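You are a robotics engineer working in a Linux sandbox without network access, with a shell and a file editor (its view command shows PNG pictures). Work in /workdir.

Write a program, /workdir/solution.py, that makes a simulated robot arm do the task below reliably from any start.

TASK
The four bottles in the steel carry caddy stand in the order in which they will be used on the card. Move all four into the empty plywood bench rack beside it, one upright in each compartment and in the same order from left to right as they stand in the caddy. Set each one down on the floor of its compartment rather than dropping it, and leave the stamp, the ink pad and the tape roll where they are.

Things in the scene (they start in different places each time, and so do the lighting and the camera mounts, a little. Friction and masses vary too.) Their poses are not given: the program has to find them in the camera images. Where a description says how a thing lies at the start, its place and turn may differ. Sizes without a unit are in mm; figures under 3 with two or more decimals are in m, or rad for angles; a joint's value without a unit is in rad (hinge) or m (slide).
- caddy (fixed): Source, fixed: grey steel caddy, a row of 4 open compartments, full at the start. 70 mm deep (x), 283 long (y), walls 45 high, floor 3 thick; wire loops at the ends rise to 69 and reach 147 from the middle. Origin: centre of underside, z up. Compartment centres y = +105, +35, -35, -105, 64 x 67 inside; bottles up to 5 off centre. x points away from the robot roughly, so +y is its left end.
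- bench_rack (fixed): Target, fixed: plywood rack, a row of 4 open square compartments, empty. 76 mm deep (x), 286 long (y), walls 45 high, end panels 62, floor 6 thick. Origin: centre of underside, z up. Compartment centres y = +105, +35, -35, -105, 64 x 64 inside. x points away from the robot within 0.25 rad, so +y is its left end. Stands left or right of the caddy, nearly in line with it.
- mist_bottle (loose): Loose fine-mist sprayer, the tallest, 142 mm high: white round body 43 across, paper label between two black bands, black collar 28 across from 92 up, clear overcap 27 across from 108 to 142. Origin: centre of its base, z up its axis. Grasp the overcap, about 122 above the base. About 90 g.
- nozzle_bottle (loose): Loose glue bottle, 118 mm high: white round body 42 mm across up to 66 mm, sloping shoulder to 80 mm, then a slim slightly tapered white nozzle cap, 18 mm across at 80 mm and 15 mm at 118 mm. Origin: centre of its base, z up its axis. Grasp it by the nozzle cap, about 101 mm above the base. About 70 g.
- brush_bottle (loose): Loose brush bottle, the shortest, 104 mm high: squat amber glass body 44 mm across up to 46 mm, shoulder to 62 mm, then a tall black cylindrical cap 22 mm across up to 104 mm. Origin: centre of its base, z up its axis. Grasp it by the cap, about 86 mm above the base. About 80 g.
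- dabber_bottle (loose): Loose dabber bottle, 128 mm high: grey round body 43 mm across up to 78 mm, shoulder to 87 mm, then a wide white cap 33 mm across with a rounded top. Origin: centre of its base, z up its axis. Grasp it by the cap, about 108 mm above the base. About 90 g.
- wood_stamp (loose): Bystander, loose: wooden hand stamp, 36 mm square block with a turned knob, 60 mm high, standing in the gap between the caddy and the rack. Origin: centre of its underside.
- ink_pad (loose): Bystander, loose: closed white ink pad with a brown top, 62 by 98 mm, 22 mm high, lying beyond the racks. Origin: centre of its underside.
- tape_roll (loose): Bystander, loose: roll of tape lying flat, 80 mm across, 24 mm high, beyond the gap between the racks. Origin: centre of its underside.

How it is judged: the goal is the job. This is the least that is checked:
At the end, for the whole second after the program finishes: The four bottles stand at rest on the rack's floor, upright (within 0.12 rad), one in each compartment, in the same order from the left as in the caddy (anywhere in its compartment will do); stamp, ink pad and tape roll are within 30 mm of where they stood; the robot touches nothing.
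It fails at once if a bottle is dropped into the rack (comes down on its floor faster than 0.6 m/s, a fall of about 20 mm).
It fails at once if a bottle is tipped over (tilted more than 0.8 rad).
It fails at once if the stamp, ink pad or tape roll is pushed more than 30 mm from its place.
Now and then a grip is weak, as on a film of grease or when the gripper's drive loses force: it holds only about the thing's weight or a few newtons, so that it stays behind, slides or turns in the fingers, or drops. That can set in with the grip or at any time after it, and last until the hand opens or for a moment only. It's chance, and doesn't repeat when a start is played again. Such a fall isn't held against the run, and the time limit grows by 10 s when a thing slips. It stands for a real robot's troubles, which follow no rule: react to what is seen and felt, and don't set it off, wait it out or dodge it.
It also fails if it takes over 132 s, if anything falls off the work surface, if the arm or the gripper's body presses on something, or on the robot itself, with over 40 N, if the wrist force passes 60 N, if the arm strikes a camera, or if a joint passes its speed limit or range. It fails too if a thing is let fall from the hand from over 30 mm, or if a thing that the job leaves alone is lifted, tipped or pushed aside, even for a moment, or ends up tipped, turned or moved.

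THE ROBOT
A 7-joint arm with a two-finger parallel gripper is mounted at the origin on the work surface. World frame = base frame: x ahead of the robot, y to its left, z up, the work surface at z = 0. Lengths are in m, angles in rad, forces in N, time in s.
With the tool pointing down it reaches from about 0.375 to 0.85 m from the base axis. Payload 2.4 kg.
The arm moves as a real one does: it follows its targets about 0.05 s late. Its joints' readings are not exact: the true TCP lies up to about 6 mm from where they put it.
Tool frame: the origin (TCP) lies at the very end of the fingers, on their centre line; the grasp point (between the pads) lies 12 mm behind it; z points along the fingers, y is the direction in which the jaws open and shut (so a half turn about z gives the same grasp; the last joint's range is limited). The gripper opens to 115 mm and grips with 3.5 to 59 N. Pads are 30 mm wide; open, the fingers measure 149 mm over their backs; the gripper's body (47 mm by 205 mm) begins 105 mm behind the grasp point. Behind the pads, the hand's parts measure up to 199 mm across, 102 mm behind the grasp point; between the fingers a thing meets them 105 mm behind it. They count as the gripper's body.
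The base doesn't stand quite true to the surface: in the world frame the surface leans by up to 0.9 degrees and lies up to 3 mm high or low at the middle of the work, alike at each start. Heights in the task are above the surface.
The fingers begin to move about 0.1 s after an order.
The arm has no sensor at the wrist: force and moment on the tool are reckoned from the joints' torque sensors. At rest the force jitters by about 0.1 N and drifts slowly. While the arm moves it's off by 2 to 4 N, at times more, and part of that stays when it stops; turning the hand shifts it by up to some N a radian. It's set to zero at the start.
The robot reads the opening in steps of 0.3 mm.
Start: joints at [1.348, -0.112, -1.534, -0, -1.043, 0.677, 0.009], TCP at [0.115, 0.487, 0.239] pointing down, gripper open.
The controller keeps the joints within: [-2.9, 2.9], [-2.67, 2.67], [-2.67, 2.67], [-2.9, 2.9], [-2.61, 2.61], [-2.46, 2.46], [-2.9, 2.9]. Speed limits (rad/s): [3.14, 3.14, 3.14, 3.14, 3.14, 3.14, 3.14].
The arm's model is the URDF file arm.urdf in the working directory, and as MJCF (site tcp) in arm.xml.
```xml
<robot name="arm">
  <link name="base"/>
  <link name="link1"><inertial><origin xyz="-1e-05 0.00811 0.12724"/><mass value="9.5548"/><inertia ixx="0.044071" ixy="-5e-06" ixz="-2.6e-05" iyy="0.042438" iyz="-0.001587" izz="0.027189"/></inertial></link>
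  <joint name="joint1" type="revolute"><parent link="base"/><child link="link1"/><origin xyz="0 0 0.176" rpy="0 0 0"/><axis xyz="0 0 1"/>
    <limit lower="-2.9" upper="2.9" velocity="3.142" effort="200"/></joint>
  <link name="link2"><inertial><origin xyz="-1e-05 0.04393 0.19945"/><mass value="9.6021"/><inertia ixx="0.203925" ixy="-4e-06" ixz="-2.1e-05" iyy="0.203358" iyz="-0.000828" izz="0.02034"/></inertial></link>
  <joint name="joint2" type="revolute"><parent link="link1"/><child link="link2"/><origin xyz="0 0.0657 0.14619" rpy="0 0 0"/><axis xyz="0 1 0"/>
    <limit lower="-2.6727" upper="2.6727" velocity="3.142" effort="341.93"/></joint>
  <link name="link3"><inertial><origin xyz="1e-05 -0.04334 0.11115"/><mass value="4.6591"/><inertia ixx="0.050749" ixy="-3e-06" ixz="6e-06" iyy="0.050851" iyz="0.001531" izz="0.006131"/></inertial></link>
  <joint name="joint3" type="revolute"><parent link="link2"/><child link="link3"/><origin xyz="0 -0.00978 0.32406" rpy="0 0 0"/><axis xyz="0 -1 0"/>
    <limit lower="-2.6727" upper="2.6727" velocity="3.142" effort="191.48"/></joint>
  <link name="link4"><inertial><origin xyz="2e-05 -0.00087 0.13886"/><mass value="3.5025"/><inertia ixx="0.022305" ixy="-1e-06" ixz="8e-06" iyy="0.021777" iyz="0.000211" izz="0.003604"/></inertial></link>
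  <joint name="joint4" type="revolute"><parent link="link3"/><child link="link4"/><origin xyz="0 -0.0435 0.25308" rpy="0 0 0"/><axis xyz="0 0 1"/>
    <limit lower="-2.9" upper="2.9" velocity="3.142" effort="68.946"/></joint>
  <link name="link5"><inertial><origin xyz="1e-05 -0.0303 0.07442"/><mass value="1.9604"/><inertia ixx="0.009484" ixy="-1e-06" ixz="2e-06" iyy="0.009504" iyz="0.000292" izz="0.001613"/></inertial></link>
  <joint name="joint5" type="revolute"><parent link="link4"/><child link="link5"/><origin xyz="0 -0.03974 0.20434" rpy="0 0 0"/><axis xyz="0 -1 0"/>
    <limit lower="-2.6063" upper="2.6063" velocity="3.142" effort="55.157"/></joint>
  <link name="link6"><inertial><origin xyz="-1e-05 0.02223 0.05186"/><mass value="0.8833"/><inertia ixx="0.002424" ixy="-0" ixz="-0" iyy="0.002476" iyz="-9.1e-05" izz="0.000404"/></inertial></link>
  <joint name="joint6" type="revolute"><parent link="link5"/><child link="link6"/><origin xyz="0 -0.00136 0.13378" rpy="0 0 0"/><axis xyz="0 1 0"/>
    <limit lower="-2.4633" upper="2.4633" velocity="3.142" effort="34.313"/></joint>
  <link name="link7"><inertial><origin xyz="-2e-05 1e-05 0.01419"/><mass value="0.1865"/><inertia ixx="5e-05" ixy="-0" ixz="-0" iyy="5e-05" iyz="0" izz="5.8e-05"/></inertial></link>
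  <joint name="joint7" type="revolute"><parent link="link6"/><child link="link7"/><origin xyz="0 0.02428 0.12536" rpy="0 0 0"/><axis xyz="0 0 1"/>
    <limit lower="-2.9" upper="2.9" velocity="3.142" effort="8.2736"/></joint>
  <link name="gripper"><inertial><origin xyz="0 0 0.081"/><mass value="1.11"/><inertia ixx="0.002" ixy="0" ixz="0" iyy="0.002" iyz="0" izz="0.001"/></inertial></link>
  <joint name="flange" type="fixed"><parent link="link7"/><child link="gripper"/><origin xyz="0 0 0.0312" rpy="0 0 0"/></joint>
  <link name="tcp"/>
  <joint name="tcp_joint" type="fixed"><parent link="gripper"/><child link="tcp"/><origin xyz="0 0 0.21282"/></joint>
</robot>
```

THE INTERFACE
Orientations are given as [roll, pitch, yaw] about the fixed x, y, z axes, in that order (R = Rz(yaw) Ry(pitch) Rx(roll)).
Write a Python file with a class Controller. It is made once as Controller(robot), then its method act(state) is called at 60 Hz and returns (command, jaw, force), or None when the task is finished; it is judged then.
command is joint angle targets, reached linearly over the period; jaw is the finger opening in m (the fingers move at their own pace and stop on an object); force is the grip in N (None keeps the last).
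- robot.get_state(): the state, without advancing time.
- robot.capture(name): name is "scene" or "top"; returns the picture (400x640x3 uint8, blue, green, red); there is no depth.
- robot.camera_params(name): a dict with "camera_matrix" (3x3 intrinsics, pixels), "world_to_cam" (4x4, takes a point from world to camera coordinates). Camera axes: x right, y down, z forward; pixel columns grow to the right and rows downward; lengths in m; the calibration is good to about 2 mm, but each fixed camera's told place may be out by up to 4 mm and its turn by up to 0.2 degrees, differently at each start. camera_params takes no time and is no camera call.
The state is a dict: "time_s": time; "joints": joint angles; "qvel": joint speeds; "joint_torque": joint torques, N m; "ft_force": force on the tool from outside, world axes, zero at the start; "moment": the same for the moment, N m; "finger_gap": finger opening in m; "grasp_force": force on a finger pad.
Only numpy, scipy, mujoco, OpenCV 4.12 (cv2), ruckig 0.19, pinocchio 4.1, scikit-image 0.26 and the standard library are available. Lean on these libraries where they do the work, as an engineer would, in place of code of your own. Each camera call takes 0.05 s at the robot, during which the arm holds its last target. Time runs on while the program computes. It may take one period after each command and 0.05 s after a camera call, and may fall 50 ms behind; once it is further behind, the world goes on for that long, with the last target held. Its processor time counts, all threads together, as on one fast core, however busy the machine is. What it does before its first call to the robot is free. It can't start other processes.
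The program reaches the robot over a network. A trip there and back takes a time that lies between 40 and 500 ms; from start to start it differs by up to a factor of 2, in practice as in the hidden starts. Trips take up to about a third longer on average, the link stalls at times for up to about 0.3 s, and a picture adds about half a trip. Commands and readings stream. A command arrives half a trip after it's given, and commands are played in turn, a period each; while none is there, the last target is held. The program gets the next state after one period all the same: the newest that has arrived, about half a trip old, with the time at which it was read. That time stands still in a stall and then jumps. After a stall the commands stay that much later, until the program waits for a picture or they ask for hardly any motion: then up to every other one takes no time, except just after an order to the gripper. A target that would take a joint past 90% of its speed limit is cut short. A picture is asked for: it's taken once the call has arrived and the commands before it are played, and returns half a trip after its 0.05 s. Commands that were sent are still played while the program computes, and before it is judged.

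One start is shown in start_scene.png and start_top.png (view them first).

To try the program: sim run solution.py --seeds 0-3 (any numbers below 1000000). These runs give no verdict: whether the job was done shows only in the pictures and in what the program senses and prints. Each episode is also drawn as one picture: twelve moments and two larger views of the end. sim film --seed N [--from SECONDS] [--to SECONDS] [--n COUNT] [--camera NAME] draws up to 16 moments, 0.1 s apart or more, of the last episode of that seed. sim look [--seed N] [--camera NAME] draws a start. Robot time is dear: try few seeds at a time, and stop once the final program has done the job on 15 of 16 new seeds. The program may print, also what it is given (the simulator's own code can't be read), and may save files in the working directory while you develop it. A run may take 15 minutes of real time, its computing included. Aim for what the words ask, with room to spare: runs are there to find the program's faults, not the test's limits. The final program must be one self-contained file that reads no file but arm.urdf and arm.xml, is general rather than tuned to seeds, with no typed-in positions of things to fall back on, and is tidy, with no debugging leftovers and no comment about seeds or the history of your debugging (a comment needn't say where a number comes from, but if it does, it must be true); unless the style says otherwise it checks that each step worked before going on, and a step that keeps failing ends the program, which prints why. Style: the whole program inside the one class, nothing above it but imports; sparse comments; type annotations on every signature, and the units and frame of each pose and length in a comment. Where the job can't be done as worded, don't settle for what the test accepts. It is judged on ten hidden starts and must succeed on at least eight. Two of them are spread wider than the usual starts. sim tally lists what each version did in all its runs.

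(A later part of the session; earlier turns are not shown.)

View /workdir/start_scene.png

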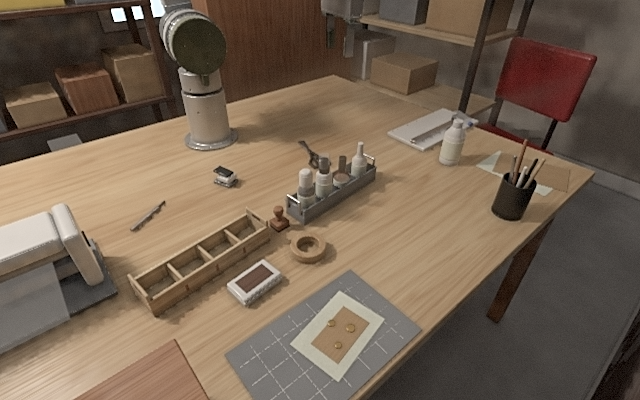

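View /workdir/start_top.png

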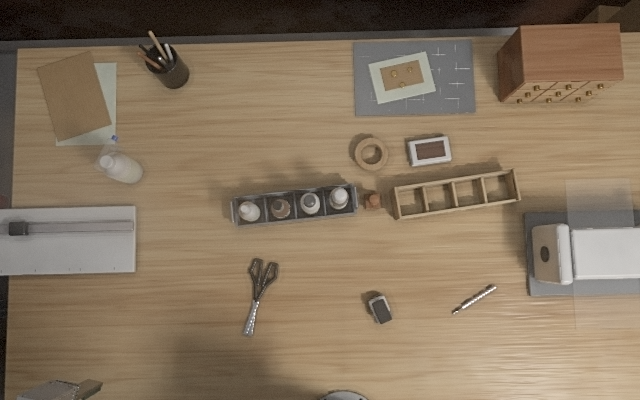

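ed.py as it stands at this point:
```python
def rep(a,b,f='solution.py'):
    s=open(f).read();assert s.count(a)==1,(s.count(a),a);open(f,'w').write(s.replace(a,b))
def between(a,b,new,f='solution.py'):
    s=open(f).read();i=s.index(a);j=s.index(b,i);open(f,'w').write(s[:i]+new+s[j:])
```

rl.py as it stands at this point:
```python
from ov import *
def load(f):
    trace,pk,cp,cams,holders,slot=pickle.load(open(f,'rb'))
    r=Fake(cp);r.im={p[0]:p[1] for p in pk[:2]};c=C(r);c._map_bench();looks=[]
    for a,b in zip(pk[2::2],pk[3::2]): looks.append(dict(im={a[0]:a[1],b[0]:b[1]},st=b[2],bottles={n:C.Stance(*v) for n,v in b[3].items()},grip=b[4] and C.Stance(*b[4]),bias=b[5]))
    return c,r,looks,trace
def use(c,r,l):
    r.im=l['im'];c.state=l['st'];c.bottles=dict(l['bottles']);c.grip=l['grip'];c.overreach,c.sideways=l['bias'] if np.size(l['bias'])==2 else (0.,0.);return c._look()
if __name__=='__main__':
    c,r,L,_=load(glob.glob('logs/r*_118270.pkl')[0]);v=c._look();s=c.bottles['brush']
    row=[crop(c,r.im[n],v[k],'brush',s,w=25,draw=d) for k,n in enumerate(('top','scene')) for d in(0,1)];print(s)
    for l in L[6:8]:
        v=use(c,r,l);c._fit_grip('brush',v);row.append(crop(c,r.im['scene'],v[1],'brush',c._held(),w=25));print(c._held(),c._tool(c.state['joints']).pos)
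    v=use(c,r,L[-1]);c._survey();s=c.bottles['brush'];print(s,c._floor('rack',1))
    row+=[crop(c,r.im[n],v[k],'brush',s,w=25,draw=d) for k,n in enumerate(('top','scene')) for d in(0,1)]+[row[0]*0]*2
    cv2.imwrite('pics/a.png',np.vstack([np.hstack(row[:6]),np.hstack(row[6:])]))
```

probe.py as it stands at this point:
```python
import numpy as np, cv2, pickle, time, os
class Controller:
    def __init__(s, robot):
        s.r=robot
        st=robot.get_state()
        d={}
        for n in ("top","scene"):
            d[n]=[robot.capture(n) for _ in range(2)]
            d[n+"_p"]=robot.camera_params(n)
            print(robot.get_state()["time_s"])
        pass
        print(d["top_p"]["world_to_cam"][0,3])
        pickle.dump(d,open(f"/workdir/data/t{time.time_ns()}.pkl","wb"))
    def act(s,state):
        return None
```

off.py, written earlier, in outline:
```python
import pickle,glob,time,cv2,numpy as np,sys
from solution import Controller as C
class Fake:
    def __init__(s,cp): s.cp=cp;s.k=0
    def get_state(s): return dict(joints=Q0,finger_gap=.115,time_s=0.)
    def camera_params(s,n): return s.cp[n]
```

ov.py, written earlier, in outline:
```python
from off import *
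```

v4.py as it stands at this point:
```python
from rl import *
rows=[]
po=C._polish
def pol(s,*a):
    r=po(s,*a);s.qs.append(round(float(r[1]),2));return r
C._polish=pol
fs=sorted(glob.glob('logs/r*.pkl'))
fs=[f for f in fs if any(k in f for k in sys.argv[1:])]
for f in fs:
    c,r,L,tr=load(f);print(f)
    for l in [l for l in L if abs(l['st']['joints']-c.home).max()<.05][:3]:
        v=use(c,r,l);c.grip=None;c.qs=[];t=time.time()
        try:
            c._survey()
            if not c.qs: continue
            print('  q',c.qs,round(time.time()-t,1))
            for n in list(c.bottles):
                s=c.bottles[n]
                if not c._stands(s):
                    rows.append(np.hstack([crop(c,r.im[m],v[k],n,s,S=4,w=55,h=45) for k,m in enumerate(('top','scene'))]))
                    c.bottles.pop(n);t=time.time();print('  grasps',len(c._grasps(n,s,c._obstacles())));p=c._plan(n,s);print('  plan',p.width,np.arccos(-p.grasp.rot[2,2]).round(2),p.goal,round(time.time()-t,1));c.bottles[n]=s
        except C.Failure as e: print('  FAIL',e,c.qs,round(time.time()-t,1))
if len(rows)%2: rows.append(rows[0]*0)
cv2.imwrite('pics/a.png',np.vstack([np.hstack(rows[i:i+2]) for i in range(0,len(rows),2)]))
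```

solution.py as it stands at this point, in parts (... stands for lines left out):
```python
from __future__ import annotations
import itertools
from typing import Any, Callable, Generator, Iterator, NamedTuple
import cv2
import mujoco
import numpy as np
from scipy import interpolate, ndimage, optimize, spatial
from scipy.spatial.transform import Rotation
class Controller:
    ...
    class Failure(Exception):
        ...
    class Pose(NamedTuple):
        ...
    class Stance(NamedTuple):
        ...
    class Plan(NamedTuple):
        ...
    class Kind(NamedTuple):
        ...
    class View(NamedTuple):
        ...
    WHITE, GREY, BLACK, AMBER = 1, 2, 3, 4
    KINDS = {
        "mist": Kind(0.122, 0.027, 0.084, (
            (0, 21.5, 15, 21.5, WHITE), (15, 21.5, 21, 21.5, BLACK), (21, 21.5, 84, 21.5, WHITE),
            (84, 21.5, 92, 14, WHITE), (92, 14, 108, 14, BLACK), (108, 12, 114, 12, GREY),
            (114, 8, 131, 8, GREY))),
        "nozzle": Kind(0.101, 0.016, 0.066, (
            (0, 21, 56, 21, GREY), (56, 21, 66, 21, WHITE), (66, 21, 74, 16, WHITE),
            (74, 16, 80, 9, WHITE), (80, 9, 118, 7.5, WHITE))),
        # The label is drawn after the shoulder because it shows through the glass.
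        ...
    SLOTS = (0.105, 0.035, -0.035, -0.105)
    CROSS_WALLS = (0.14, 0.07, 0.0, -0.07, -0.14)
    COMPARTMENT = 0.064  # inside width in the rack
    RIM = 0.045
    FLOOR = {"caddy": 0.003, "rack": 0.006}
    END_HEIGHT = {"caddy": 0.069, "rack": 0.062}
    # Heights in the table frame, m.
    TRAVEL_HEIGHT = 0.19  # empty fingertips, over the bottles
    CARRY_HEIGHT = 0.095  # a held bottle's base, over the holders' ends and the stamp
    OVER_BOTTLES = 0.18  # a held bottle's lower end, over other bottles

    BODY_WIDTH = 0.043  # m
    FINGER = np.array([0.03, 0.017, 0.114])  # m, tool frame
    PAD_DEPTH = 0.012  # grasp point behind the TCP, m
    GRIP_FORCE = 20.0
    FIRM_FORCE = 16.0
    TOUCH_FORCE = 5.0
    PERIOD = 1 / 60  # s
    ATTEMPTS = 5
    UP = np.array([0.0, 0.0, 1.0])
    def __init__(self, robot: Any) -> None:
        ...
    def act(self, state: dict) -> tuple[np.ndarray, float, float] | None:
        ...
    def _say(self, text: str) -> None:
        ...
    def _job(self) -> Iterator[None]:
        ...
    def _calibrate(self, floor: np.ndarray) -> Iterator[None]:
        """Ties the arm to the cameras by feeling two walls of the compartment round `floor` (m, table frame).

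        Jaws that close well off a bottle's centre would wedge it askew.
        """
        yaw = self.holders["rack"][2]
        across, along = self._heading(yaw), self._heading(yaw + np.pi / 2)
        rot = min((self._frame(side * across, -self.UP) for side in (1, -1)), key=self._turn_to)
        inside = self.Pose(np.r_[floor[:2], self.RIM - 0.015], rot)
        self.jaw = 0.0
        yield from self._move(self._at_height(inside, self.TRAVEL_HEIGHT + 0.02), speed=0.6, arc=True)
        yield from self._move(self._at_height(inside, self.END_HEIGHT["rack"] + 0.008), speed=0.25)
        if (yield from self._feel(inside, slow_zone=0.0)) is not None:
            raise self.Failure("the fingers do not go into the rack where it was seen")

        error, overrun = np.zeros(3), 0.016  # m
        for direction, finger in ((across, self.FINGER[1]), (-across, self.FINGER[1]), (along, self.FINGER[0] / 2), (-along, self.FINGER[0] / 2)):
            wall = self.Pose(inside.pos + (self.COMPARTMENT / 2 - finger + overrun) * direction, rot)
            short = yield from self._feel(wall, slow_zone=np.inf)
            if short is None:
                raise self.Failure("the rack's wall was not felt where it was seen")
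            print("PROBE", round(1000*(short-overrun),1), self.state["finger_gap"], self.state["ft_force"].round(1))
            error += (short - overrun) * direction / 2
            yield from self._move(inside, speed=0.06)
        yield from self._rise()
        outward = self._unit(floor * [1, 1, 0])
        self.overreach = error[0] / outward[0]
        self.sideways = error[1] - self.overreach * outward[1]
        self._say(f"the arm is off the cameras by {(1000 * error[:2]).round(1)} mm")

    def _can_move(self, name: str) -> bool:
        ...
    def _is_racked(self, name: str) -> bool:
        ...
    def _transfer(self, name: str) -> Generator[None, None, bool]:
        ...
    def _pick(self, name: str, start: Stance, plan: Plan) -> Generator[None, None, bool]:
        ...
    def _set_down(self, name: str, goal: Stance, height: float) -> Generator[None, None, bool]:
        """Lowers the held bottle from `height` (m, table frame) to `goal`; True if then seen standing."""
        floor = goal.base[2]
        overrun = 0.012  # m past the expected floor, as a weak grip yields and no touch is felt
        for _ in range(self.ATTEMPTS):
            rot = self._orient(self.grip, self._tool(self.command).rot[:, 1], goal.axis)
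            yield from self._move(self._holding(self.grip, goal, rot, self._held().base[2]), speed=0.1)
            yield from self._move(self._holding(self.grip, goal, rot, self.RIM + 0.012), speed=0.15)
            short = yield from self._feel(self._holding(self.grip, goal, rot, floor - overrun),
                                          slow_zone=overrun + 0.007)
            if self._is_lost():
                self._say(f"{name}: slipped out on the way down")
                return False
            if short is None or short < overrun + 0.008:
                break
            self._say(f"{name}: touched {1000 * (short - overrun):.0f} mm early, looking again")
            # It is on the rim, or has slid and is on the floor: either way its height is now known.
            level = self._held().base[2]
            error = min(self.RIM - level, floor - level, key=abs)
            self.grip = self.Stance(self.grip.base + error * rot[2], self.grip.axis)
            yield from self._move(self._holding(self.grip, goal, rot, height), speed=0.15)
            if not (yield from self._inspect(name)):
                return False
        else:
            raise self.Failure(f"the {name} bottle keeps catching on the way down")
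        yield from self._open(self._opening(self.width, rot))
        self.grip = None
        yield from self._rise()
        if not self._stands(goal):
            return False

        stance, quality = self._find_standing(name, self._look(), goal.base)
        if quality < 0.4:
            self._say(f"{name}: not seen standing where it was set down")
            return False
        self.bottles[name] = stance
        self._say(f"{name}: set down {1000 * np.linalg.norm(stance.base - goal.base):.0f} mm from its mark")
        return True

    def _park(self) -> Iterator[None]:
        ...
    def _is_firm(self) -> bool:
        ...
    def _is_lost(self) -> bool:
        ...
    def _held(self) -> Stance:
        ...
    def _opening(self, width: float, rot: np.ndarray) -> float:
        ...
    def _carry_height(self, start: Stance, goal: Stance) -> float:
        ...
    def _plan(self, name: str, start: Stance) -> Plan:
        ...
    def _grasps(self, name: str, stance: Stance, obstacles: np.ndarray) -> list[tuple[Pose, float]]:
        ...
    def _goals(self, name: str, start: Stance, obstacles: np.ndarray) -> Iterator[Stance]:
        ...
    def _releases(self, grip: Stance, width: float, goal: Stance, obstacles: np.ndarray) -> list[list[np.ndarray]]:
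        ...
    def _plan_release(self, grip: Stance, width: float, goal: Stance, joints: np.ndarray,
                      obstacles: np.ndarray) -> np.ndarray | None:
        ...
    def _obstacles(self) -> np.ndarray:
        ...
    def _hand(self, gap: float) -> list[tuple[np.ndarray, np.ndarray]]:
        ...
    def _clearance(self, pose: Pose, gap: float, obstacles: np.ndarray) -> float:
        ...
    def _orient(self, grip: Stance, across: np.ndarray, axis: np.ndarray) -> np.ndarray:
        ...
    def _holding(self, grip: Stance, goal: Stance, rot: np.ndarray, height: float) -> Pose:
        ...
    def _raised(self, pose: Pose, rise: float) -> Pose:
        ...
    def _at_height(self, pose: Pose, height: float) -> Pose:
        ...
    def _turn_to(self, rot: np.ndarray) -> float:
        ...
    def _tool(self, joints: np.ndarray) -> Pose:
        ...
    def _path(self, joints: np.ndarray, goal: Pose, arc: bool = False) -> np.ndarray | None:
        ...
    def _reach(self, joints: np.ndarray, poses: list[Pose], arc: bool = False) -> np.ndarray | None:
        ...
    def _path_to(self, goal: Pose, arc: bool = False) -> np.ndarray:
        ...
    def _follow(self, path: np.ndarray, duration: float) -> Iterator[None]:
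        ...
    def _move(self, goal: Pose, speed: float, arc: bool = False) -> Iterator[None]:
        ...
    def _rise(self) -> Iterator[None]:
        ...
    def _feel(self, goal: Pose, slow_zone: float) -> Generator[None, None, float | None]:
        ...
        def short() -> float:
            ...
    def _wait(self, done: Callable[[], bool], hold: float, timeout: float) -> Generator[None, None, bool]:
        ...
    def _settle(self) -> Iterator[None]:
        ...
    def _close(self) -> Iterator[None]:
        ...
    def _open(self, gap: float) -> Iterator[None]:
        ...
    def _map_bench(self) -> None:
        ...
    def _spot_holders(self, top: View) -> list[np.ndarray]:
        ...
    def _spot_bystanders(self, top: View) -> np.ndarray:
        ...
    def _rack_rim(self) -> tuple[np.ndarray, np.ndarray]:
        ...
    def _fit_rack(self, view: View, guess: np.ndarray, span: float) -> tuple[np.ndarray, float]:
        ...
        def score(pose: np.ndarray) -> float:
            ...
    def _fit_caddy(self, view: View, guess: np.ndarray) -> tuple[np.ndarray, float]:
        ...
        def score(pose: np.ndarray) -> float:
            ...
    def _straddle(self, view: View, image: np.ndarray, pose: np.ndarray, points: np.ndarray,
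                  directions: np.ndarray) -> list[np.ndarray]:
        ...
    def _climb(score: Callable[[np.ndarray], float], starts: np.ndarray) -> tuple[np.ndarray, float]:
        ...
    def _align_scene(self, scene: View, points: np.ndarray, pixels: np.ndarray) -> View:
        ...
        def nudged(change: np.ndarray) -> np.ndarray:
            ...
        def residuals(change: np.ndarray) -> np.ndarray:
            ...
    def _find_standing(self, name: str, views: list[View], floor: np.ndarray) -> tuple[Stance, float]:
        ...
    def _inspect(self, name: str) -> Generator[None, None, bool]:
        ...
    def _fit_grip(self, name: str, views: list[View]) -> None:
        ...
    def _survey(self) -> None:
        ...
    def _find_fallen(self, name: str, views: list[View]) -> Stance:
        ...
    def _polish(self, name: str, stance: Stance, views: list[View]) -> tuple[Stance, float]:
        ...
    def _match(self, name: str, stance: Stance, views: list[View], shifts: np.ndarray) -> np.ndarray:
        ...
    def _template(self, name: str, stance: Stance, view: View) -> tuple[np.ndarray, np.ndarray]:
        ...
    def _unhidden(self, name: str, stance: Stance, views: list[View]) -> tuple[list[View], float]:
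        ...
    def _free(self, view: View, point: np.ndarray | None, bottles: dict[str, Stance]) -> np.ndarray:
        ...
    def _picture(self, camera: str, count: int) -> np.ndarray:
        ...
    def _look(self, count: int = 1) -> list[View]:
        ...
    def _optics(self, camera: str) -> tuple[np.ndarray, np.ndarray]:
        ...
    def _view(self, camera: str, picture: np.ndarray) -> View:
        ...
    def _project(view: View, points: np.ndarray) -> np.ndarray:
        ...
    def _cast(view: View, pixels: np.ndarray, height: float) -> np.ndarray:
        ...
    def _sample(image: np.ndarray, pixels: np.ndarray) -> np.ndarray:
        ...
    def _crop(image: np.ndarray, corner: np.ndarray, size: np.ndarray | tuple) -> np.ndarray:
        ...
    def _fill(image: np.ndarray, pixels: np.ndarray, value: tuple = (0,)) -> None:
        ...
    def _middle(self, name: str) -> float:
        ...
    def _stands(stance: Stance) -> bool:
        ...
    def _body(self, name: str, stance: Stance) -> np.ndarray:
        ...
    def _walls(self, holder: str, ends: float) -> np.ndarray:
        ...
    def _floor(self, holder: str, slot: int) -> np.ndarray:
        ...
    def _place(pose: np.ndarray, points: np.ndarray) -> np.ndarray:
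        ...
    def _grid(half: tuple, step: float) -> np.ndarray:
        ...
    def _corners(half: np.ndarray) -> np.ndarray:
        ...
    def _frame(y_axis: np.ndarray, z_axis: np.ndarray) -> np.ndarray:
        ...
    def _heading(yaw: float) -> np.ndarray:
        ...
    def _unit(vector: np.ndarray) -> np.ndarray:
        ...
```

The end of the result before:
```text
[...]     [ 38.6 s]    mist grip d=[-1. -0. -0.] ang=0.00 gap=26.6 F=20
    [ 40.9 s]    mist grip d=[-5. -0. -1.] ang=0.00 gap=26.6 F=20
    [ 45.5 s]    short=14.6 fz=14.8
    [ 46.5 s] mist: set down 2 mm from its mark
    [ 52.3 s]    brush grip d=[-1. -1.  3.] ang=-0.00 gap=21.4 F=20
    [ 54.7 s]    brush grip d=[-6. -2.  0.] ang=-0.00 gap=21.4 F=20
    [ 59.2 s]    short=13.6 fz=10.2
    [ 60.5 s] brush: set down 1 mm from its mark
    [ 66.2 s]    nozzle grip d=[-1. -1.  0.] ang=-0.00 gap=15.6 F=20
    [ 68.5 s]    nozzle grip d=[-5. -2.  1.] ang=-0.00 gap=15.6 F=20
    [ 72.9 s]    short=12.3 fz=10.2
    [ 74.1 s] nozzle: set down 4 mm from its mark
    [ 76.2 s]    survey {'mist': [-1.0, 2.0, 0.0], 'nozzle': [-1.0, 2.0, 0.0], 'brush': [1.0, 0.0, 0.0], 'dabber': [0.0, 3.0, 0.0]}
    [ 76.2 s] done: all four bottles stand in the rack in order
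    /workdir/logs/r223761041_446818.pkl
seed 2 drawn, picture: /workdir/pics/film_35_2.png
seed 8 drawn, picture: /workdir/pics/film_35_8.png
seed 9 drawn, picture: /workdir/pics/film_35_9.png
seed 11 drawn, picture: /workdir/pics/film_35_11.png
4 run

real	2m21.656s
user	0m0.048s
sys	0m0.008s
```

```bash
cd /workdir; python - <<'E'
from ed import *
between('''        inside = self.Pose(np.r_[floor[:2], self.RIM - 0.015], rot)''','''        yield from self._rise()
        outward''','''        centre = self.Pose(np.r_[floor[:2], self.RIM - 0.015], rot)
        self.jaw = 0.0
        yield from self._move(self._at_height(centre, self.TRAVEL_HEIGHT + 0.02), speed=0.6, arc=True)
        for shift in (0.0, -0.012, 0.012):
            inside = centre._replace(pos=centre.pos + shift * across)
            yield from self._move(self._at_height(inside, self.END_HEIGHT["rack"] + 0.008), speed=0.25)
            if (yield from self._feel(inside, slow_zone=0.0)) is None:
                break
            yield from self._move(self._at_height(inside, self.END_HEIGHT["rack"] + 0.008), speed=0.1)
        else:
            raise self.Failure("the fingers do not go into the rack where it was seen")

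        error, overrun = np.zeros(3), 0.02  # m
        for direction, finger in ((across, self.TIP_THICKNESS), (along, self.FINGER[0] / 2)):
            travel = self.COMPARTMENT / 2 - finger + overrun + (centre.pos - inside.pos) @ direction
            short = yield from self._feel(inside._replace(pos=inside.pos + travel * direction), slow_zone=np.inf)
            if short is None:
                raise self.Failure("the rack's wall was not felt where it was seen")
            error += (short - overrun) * direction
            inside = inside._replace(pos=inside.pos + (centre.pos - error - inside.pos) @ direction * direction)
            yield from self._move(inside, speed=0.06)
''')
rep('''    PAD_DEPTH = 0.012''','''    TIP_THICKNESS = 0.016  # m, one fingertip across the jaws
    PAD_DEPTH = 0.012''')
rep('''            if short is None or short < overrun + 0.008:
''','''            # Halfway down the compartment or lower, only the floor can have stopped it.
            if short is None or short - overrun < 0.02:
''')
E
cat > v9.py <<'E'
from rl import *
from scipy.spatial.transform import Rotation as Ro
C._say=lambda *a:None
T={n:[] for n in C.KINDS};Fa={n:[] for n in C.KINDS};Le={n:[] for n in C.KINDS};Po={n:[] for n in C.KINDS}
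for f in sorted(glob.glob('logs/r*.pkl')):
    c,r,L,tr=load(f);v=c._look();S=dict(c.bottles);q0={n:c._find_standing(n,v,c._floor('caddy',c.slot[n]))[1] for n in S}
    for i,l in enumerate(L):
        if l['grip'] is not None: continue
        v=use(c,r,l)
        if abs(l['st']['joints']-c.home).max()>.05:
            n=[n for n in c.KINDS if n not in l['bottles']][0];Po[n].append(c._find_standing(n,v,c._floor('rack',c.slot[n]))[1]/q0[n]);continue
        c.bottles={}
        fl=[c._floor(h,k) for h in c.holders for k in range(4)]
        F={n:[c._find_standing(n,v,x) for x in fl] for n in S}
        for n in S:
            q=np.array([x[1] for x in F[n]])/q0[n];k=c.slot[n];own=[k,k+4]
            if n in l['bottles']:
                j=own[int(c._is_racked(n)) if (c.bottles.update({n:l['bottles'][n]}) or 1) else 0];c.bottles={};T[n].append(q[j]);Fa[n].append(q[own[0]+own[1]-j])
                s=F[n][j][0];vv,sh=c._unhidden(n,s,v)
                Le[n].append(max(c._match(n,C.Stance(s.base+[0,0,.008]-.04*np.r_[a[:2],0],a),vv,c._grid((.012,.012,0),.001)).max()/sh/q0[n] for a in [np.r_[np.sin(.4)*c._heading(y)[:2],np.cos(.4)] for y in np.arange(8)*np.pi/4]))
for n in T: print(n,'true',np.sort(T[n])[:4],'empty',np.sort(Fa[n])[-3:],'lean',np.sort(Le[n])[-3:],'post',np.sort(Po[n])[:4])
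E
export OMP_NUM_THREADS=1 OPENBLAS_NUM_THREADS=1; python v9.py; sed -i 's/^C._polish=pol/C._polish=pol/' v4.py; python v4.py r223385525;  sim run probe.py --seeds 100-139 | tail -1
```

```bash
cd /workdir; export OMP_NUM_THREADS=1 OPENBLAS_NUM_THREADS=1; cat > v10.py <<'E'
from off import *
import itertools
from scipy import optimize
C._say=lambda *a:None
ls=optimize.linear_sum_assignment;M={}
def l2(q,maximize): s=sorted(q[range(4),p].sum() for p in itertools.permutations(range(4)));M['m']=s[-1]-s[-2];return ls(q,maximize=True)
optimize.linear_sum_assignment=l2
cl=C._climb;log=[]
def c2(score,starts): r=cl(score,starts);log.append(r[1]);return r
C._climb=staticmethod(c2)
for f in sorted(glob.glob('data/t*.pkl')):
    d=pickle.load(open(f,'rb'));r=Fake({n:d[n+'_p'] for n in('top','scene')});r.im=d;c=C(r);log.clear()
    try: c._map_bench()
    except C.Failure as e: print('FAIL',e);continue
    v=c._look(2);q=[c._find_standing(n,v,c._floor('caddy',k)) for n,k in c.slot.items()]
    off=max(abs(c._place(np.array([0,0,-c.holders['caddy'][2]]),s.base-c._floor('caddy',k))[:2]).max() for (s,_),k in zip(q,c.slot.values()))
    ok=0
    for n in sorted(c.slot,key=c.slot.get,reverse=bool(c.holders["rack"][1]<c.holders["caddy"][1])):
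        s=c.bottles.pop(n);p=c._plan(n,s);h=c._carry_height(s,p.goal);c.bottles[n]=p.goal;ok+=(h<.1 and abs(p.grasp.rot[0,1])>.9)
    print(c.holders['caddy'],c.holders['rack'],'cad %.2f'%log[0],np.sort(log[1:6])[::-1][:2].round(2),'sc %.2f margin %.2f'%(log[6],M['m']),np.round([x[1] for x in q],2),round(off*1000,1),ok)
E
python v10.py
```

```text
mist true [0.796 0.813 0.816 0.876] empty [0.278 0.335 0.342] lean [0.589 0.616 0.626] post [0.815 0.822 0.824 0.905]
nozzle true [0.751 0.811 0.849 0.853] empty [0.376 0.404 0.426] lean [0.844 0.86  0.864] post [0.66  0.678 0.696 0.709]
brush true [0.756 0.774 0.871 0.955] empty [0.429 0.43  0.438] lean [0.803 0.833 0.853] post [0.894 0.921 0.939 0.989]
dabber true [0.596 0.857 0.861 0.869] empty [0.429 0.431 0.446] lean [0.748 0.751 0.763] post [0.72  0.767 0.779 0.785]
[  0.0 s] from the left: mist, dabber, nozzle, brush
logs/r223385525_276813.pkl
[ 51.7 s] brush: found at [ 0.318 -0.113  0.033], tilted 2.03 rad
  q [0.88, 0.83, 0.5, 0.5] 4.6
  grasps 0
  FAIL no room to grip the brush bottle where it is [0.88, 0.83, 0.5, 0.5] 0.2
40 run
```

```text
[ 0.499 -0.193  0.021] [0.477 0.19  0.001] cad 0.52 [0.79 0.55] sc 0.57 margin 0.96 [0.97 1.02 0.81 1.  ] 3.0 4
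[0.564 0.265 0.083] [ 0.571 -0.108  0.111] cad 0.52 [0.73 0.48] sc 0.65 margin 0.88 [0.88 1.05 0.79 1.01] 5.0 4
[ 0.44  -0.148 -0.05 ] [ 0.468  0.227 -0.035] cad 0.41 [0.8  0.54] sc 0.49 margin 1.03 [0.94 1.12 0.63 1.11] 5.6 4
[ 0.527 -0.255 -0.113] [ 0.595  0.121 -0.045] cad 0.39 [0.86 0.58] sc 0.63 margin 1.02 [1.02 1.07 0.76 1.05] 3.9 4
[ 0.542  0.157 -0.086] [ 0.514 -0.222 -0.106] cad 0.53 [0.81 0.48] sc 0.74 margin 0.78 [1.05 1.13 0.93 1.1 ] 6.1 4
[ 0.552  0.151 -0.012] [ 0.518 -0.217 -0.061] cad 0.55 [0.81 0.49] sc 0.81 margin 1.07 [0.96 1.01 0.59 0.99] 5.5 4
[0.432 0.142 0.004] [ 0.438 -0.227  0.007] cad 0.47 [0.81 0.58] sc 0.60 margin 1.01 [0.98 1.09 0.73 1.08] 6.0 4
[ 0.462 -0.22   0.053] [0.439 0.152 0.135] cad 0.55 [0.8 0.5] sc 0.63 margin 0.72 [0.92 1.08 0.72 1.05] 3.9 4
[ 0.496  0.143 -0.037] [ 0.497 -0.226  0.027] cad 0.53 [0.83 0.54] sc 0.53 margin 1.02 [0.98 1.07 0.75 1.12] 5.9 4
[ 0.555 -0.218 -0.003] [0.538 0.166 0.033] cad 0.47 [0.82 0.52] sc 0.49 margin 0.84 [0.93 1.11 0.61 1.05] 2.5 4
[ 0.43   0.211 -0.039] [ 0.409 -0.16  -0.039] cad 0.51 [0.85 0.5 ] sc 0.83 margin 0.88 [1.   1.14 0.82 1.08] 3.5 4
[0.563 0.191 0.034] [ 0.558 -0.18   0.108] cad 0.46 [0.86 0.52] sc 0.79 margin 1.13 [1.07 1.12 0.76 1.17] 6.1 4
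[0.489 0.152 0.028] [ 0.499 -0.23  -0.028] cad 0.45 [0.76 0.49] sc 0.71 margin 0.86 [0.95 1.1  0.78 1.17] 8.6 4
[0.424 0.179 0.05 ] [ 0.436 -0.199  0.052] cad 0.47 [0.82 0.55] sc 0.58 margin 1.09 [1.08 1.19 0.74 1.12] 6.4 4
[ 0.546  0.126 -0.112] [ 0.526 -0.249 -0.155] cad 0.49 [0.85 0.54] sc 0.59 margin 1.13 [1.02 1.15 0.83 1.18] 5.6 4
[ 0.513 -0.203  0.077] [0.453 0.168 0.064] cad 0.53 [0.79 0.48] sc 0.43 margin 1.22 [1.03 1.12 0.83 1.11] 5.3 4
[ 0.566 -0.273  0.106] [0.525 0.106 0.113] cad 0.37 [0.82 0.6 ] sc 0.75 margin 0.84 [0.92 1.04 0.76 1.04] 6.1 4
[ 0.523  0.14  -0.04 ] [ 0.507 -0.232 -0.054] cad 0.48 [0.85 0.51] sc 0.57 margin 0.92 [1.03 1.24 0.76 1.16] 5.0 4
[ 0.542 -0.173 -0.068] [ 0.567  0.197 -0.001] cad 0.47 [0.84 0.54] sc 0.71 margin 0.91 [0.99 1.09 0.73 1.08] 4.0 4
[ 0.538 -0.146 -0.085] [ 0.582  0.219 -0.163] cad 0.52 [0.87 0.58] sc 0.74 margin 0.90 [0.94 1.1  0.72 1.08] 7.1 4
[ 0.457 -0.241  0.039] [0.447 0.142 0.018] cad 0.46 [0.86 0.61] sc 0.71 margin 1.09 [0.98 0.95 0.64 0.97] 5.0 4
[0.513 0.231 0.023] [ 0.513 -0.152  0.001] cad 0.41 [0.83 0.55] sc 0.57 margin 1.14 [1.02 1.1  0.82 1.1 ] 5.4 4
[ 0.597  0.235 -0.067] [ 0.548 -0.141 -0.138] cad 0.41 [0.81 0.53] sc 0.62 margin 0.91 [0.93 1.05 0.63 1.01] 4.0 4
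[ 0.422 -0.231 -0.07 ] [ 0.431  0.155 -0.109] cad 0.50 [0.88 0.58] sc 0.60 margin 0.93 [1.01 1.1  0.74 1.08] 4.1 4
[0.453 0.112 0.059] [ 0.465 -0.27   0.071] cad 0.55 [0.83 0.5 ] sc 0.78 margin 0.88 [1.01 1.07 0.7  1.09] 6.1 4
[ 0.432 -0.26  -0.075] [ 0.436  0.126 -0.021] cad 0.40 [0.78 0.52] sc 0.67 margin 1.15 [0.95 1.18 0.58 1.06] 5.1 4
[0.382 0.295 0.115] [ 0.448 -0.074  0.188] cad 0.50 [0.89 0.62] sc 0.59 margin 0.99 [0.99 1.06 0.59 1.12] 3.4 4
[ 0.471 -0.106  0.095] [0.423 0.269 0.147] cad 0.43 [0.85 0.56] sc 0.32 margin 0.95 [1.   1.08 0.77 1.13] 4.5 4
[ 0.524  0.22  -0.02 ] [ 0.539 -0.16   0.032] cad 0.48 [0.85 0.5 ] sc 0.82 margin 0.98 [1.02 1.15 0.76 1.02] 4.0 4
[0.391 0.263 0.093] [ 0.412 -0.121  0.074] cad 0.53 [0.89 0.54] sc 0.76 margin 0.94 [0.94 1.12 0.77 1.11] 3.0 4
[ 0.589  0.228 -0.019] [ 0.563 -0.149 -0.023] cad 0.53 [0.83 0.57] sc 0.80 margin 0.73 [0.8  1.   0.51 0.96] 4.0 4
[ 0.41  -0.264 -0.084] [ 0.417  0.127 -0.073] cad 0.46 [0.83 0.54] sc 0.71 margin 1.11 [0.96 1.04 0.72 1.09] 6.9 4
[ 0.478 -0.245  0.092] [0.463 0.138 0.16 ] cad 0.46 [0.82 0.54] sc 0.66 margin 1.15 [1.05 1.12 0.77 1.01] 5.3 4
[0.56  0.137 0.015] [ 0.557 -0.248  0.076] cad 0.39 [0.74 0.48] sc 0.72 margin 1.08 [0.96 0.92 0.73 0.93] 12.0 4
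[ 0.586 -0.202  0.068] [0.547 0.18  0.092] cad 0.45 [0.79 0.54] sc 0.54 margin 0.86 [0.89 1.06 0.66 1.02] 4.0 4
[ 0.52  -0.212  0.118] [0.458 0.158 0.117] cad 0.51 [0.8  0.53] sc 0.63 margin 1.00 [0.92 1.06 0.74 1.08] 2.9 4
[ 0.513 -0.141 -0.028] [ 0.543  0.237 -0.079] cad 0.43 [0.8  0.48] sc 0.66 margin 0.78 [0.97 1.09 0.7  1.08] 4.4 4
[ 0.544 -0.177  0.025] [0.529 0.201 0.003] cad 0.55 [0.83 0.52] sc 0.58 margin 1.03 [1.03 1.13 0.7  1.09] 5.5 4
[0.552 0.12  0.107] [ 0.568 -0.255  0.054] cad 0.36 [0.75 0.57] sc 0.69 margin 0.92 [1.   1.11 0.68 1.06] 7.4 4
[ 0.435 -0.207 -0.102] [ 0.5    0.162 -0.146] cad 0.50 [0.85 0.57] sc 0.48 margin 0.95 [1.02 1.13 0.78 1.16] 4.6 4
```

```bash
cd /workdir; export OMP_NUM_THREADS=1 OPENBLAS_NUM_THREADS=1; cp pics/a.png pics/z.png; cat > v11.py <<'E'
from ov import *
R=[]
for i in (33,12):
    d=pickle.load(open(sorted(glob.glob('data/t*.pkl'))[i],'rb'));r=Fake({n:d[n+'_p'] for n in('top','scene')});r.im=d;c=C(r);c._map_bench();v=c._look(2)
    for n,k in c.slot.items(): print(n,[(((x[0].base-c._floor('caddy',k))[:2]*1000).round(1).tolist(),round(float(x[1]),2)) for x in [c._find_standing(n,w,c._floor('caddy',k)) for w in(v,v[:1],v[1:])]])
    R.append(np.hstack([crop(c,d[m][0],v[k],n,c.bottles[n],w=19) for n in c.bottles for k,m in enumerate(('top','scene'))]))
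z=cv2.imread('pics/z.png');R.append(np.pad(z,((0,0),(0,R[0].shape[1]-z.shape[1]),(0,0))))
cv2.imwrite('pics/a.png',np.vstack(R))
E
python v11.py
```

View /workdir/pics/a.png

```text
[  0.0 s] from the left: nozzle, dabber, mist, brush
mist [([-5.0, -8.5], 0.96), ([-5.0, -8.5], 1.04), ([-4.5, -8.5], 0.85)]
nozzle [([-0.5, -12.0], 0.92), ([-0.5, -12.0], 0.99), ([-0.5, -12.0], 0.83)]
brush [([0.5, -8.5], 0.73), ([0.5, -8.5], 0.71), ([0.5, -9.0], 0.76)]
dabber [([0.0, -12.0], 0.93), ([0.0, -12.0], 1.0), ([-3.5, -9.0], 0.87)]
[  0.0 s] from the left: dabber, brush, nozzle, mist
mist [([-1.0, 2.5], 0.95), ([-1.5, 2.5], 0.96), ([-0.5, 3.0], 0.93)]
nozzle [([2.0, 5.0], 1.1), ([2.0, 4.5], 1.26), ([10.0, 1.0], 0.91)]
brush [([-3.0, 2.5], 0.78), ([-4.0, 2.5], 0.72), ([-2.0, 1.0], 0.88)]
dabber [([-3.5, 8.5], 1.17), ([-3.0, 8.5], 1.25), ([-5.0, 10.0], 1.06)]
```

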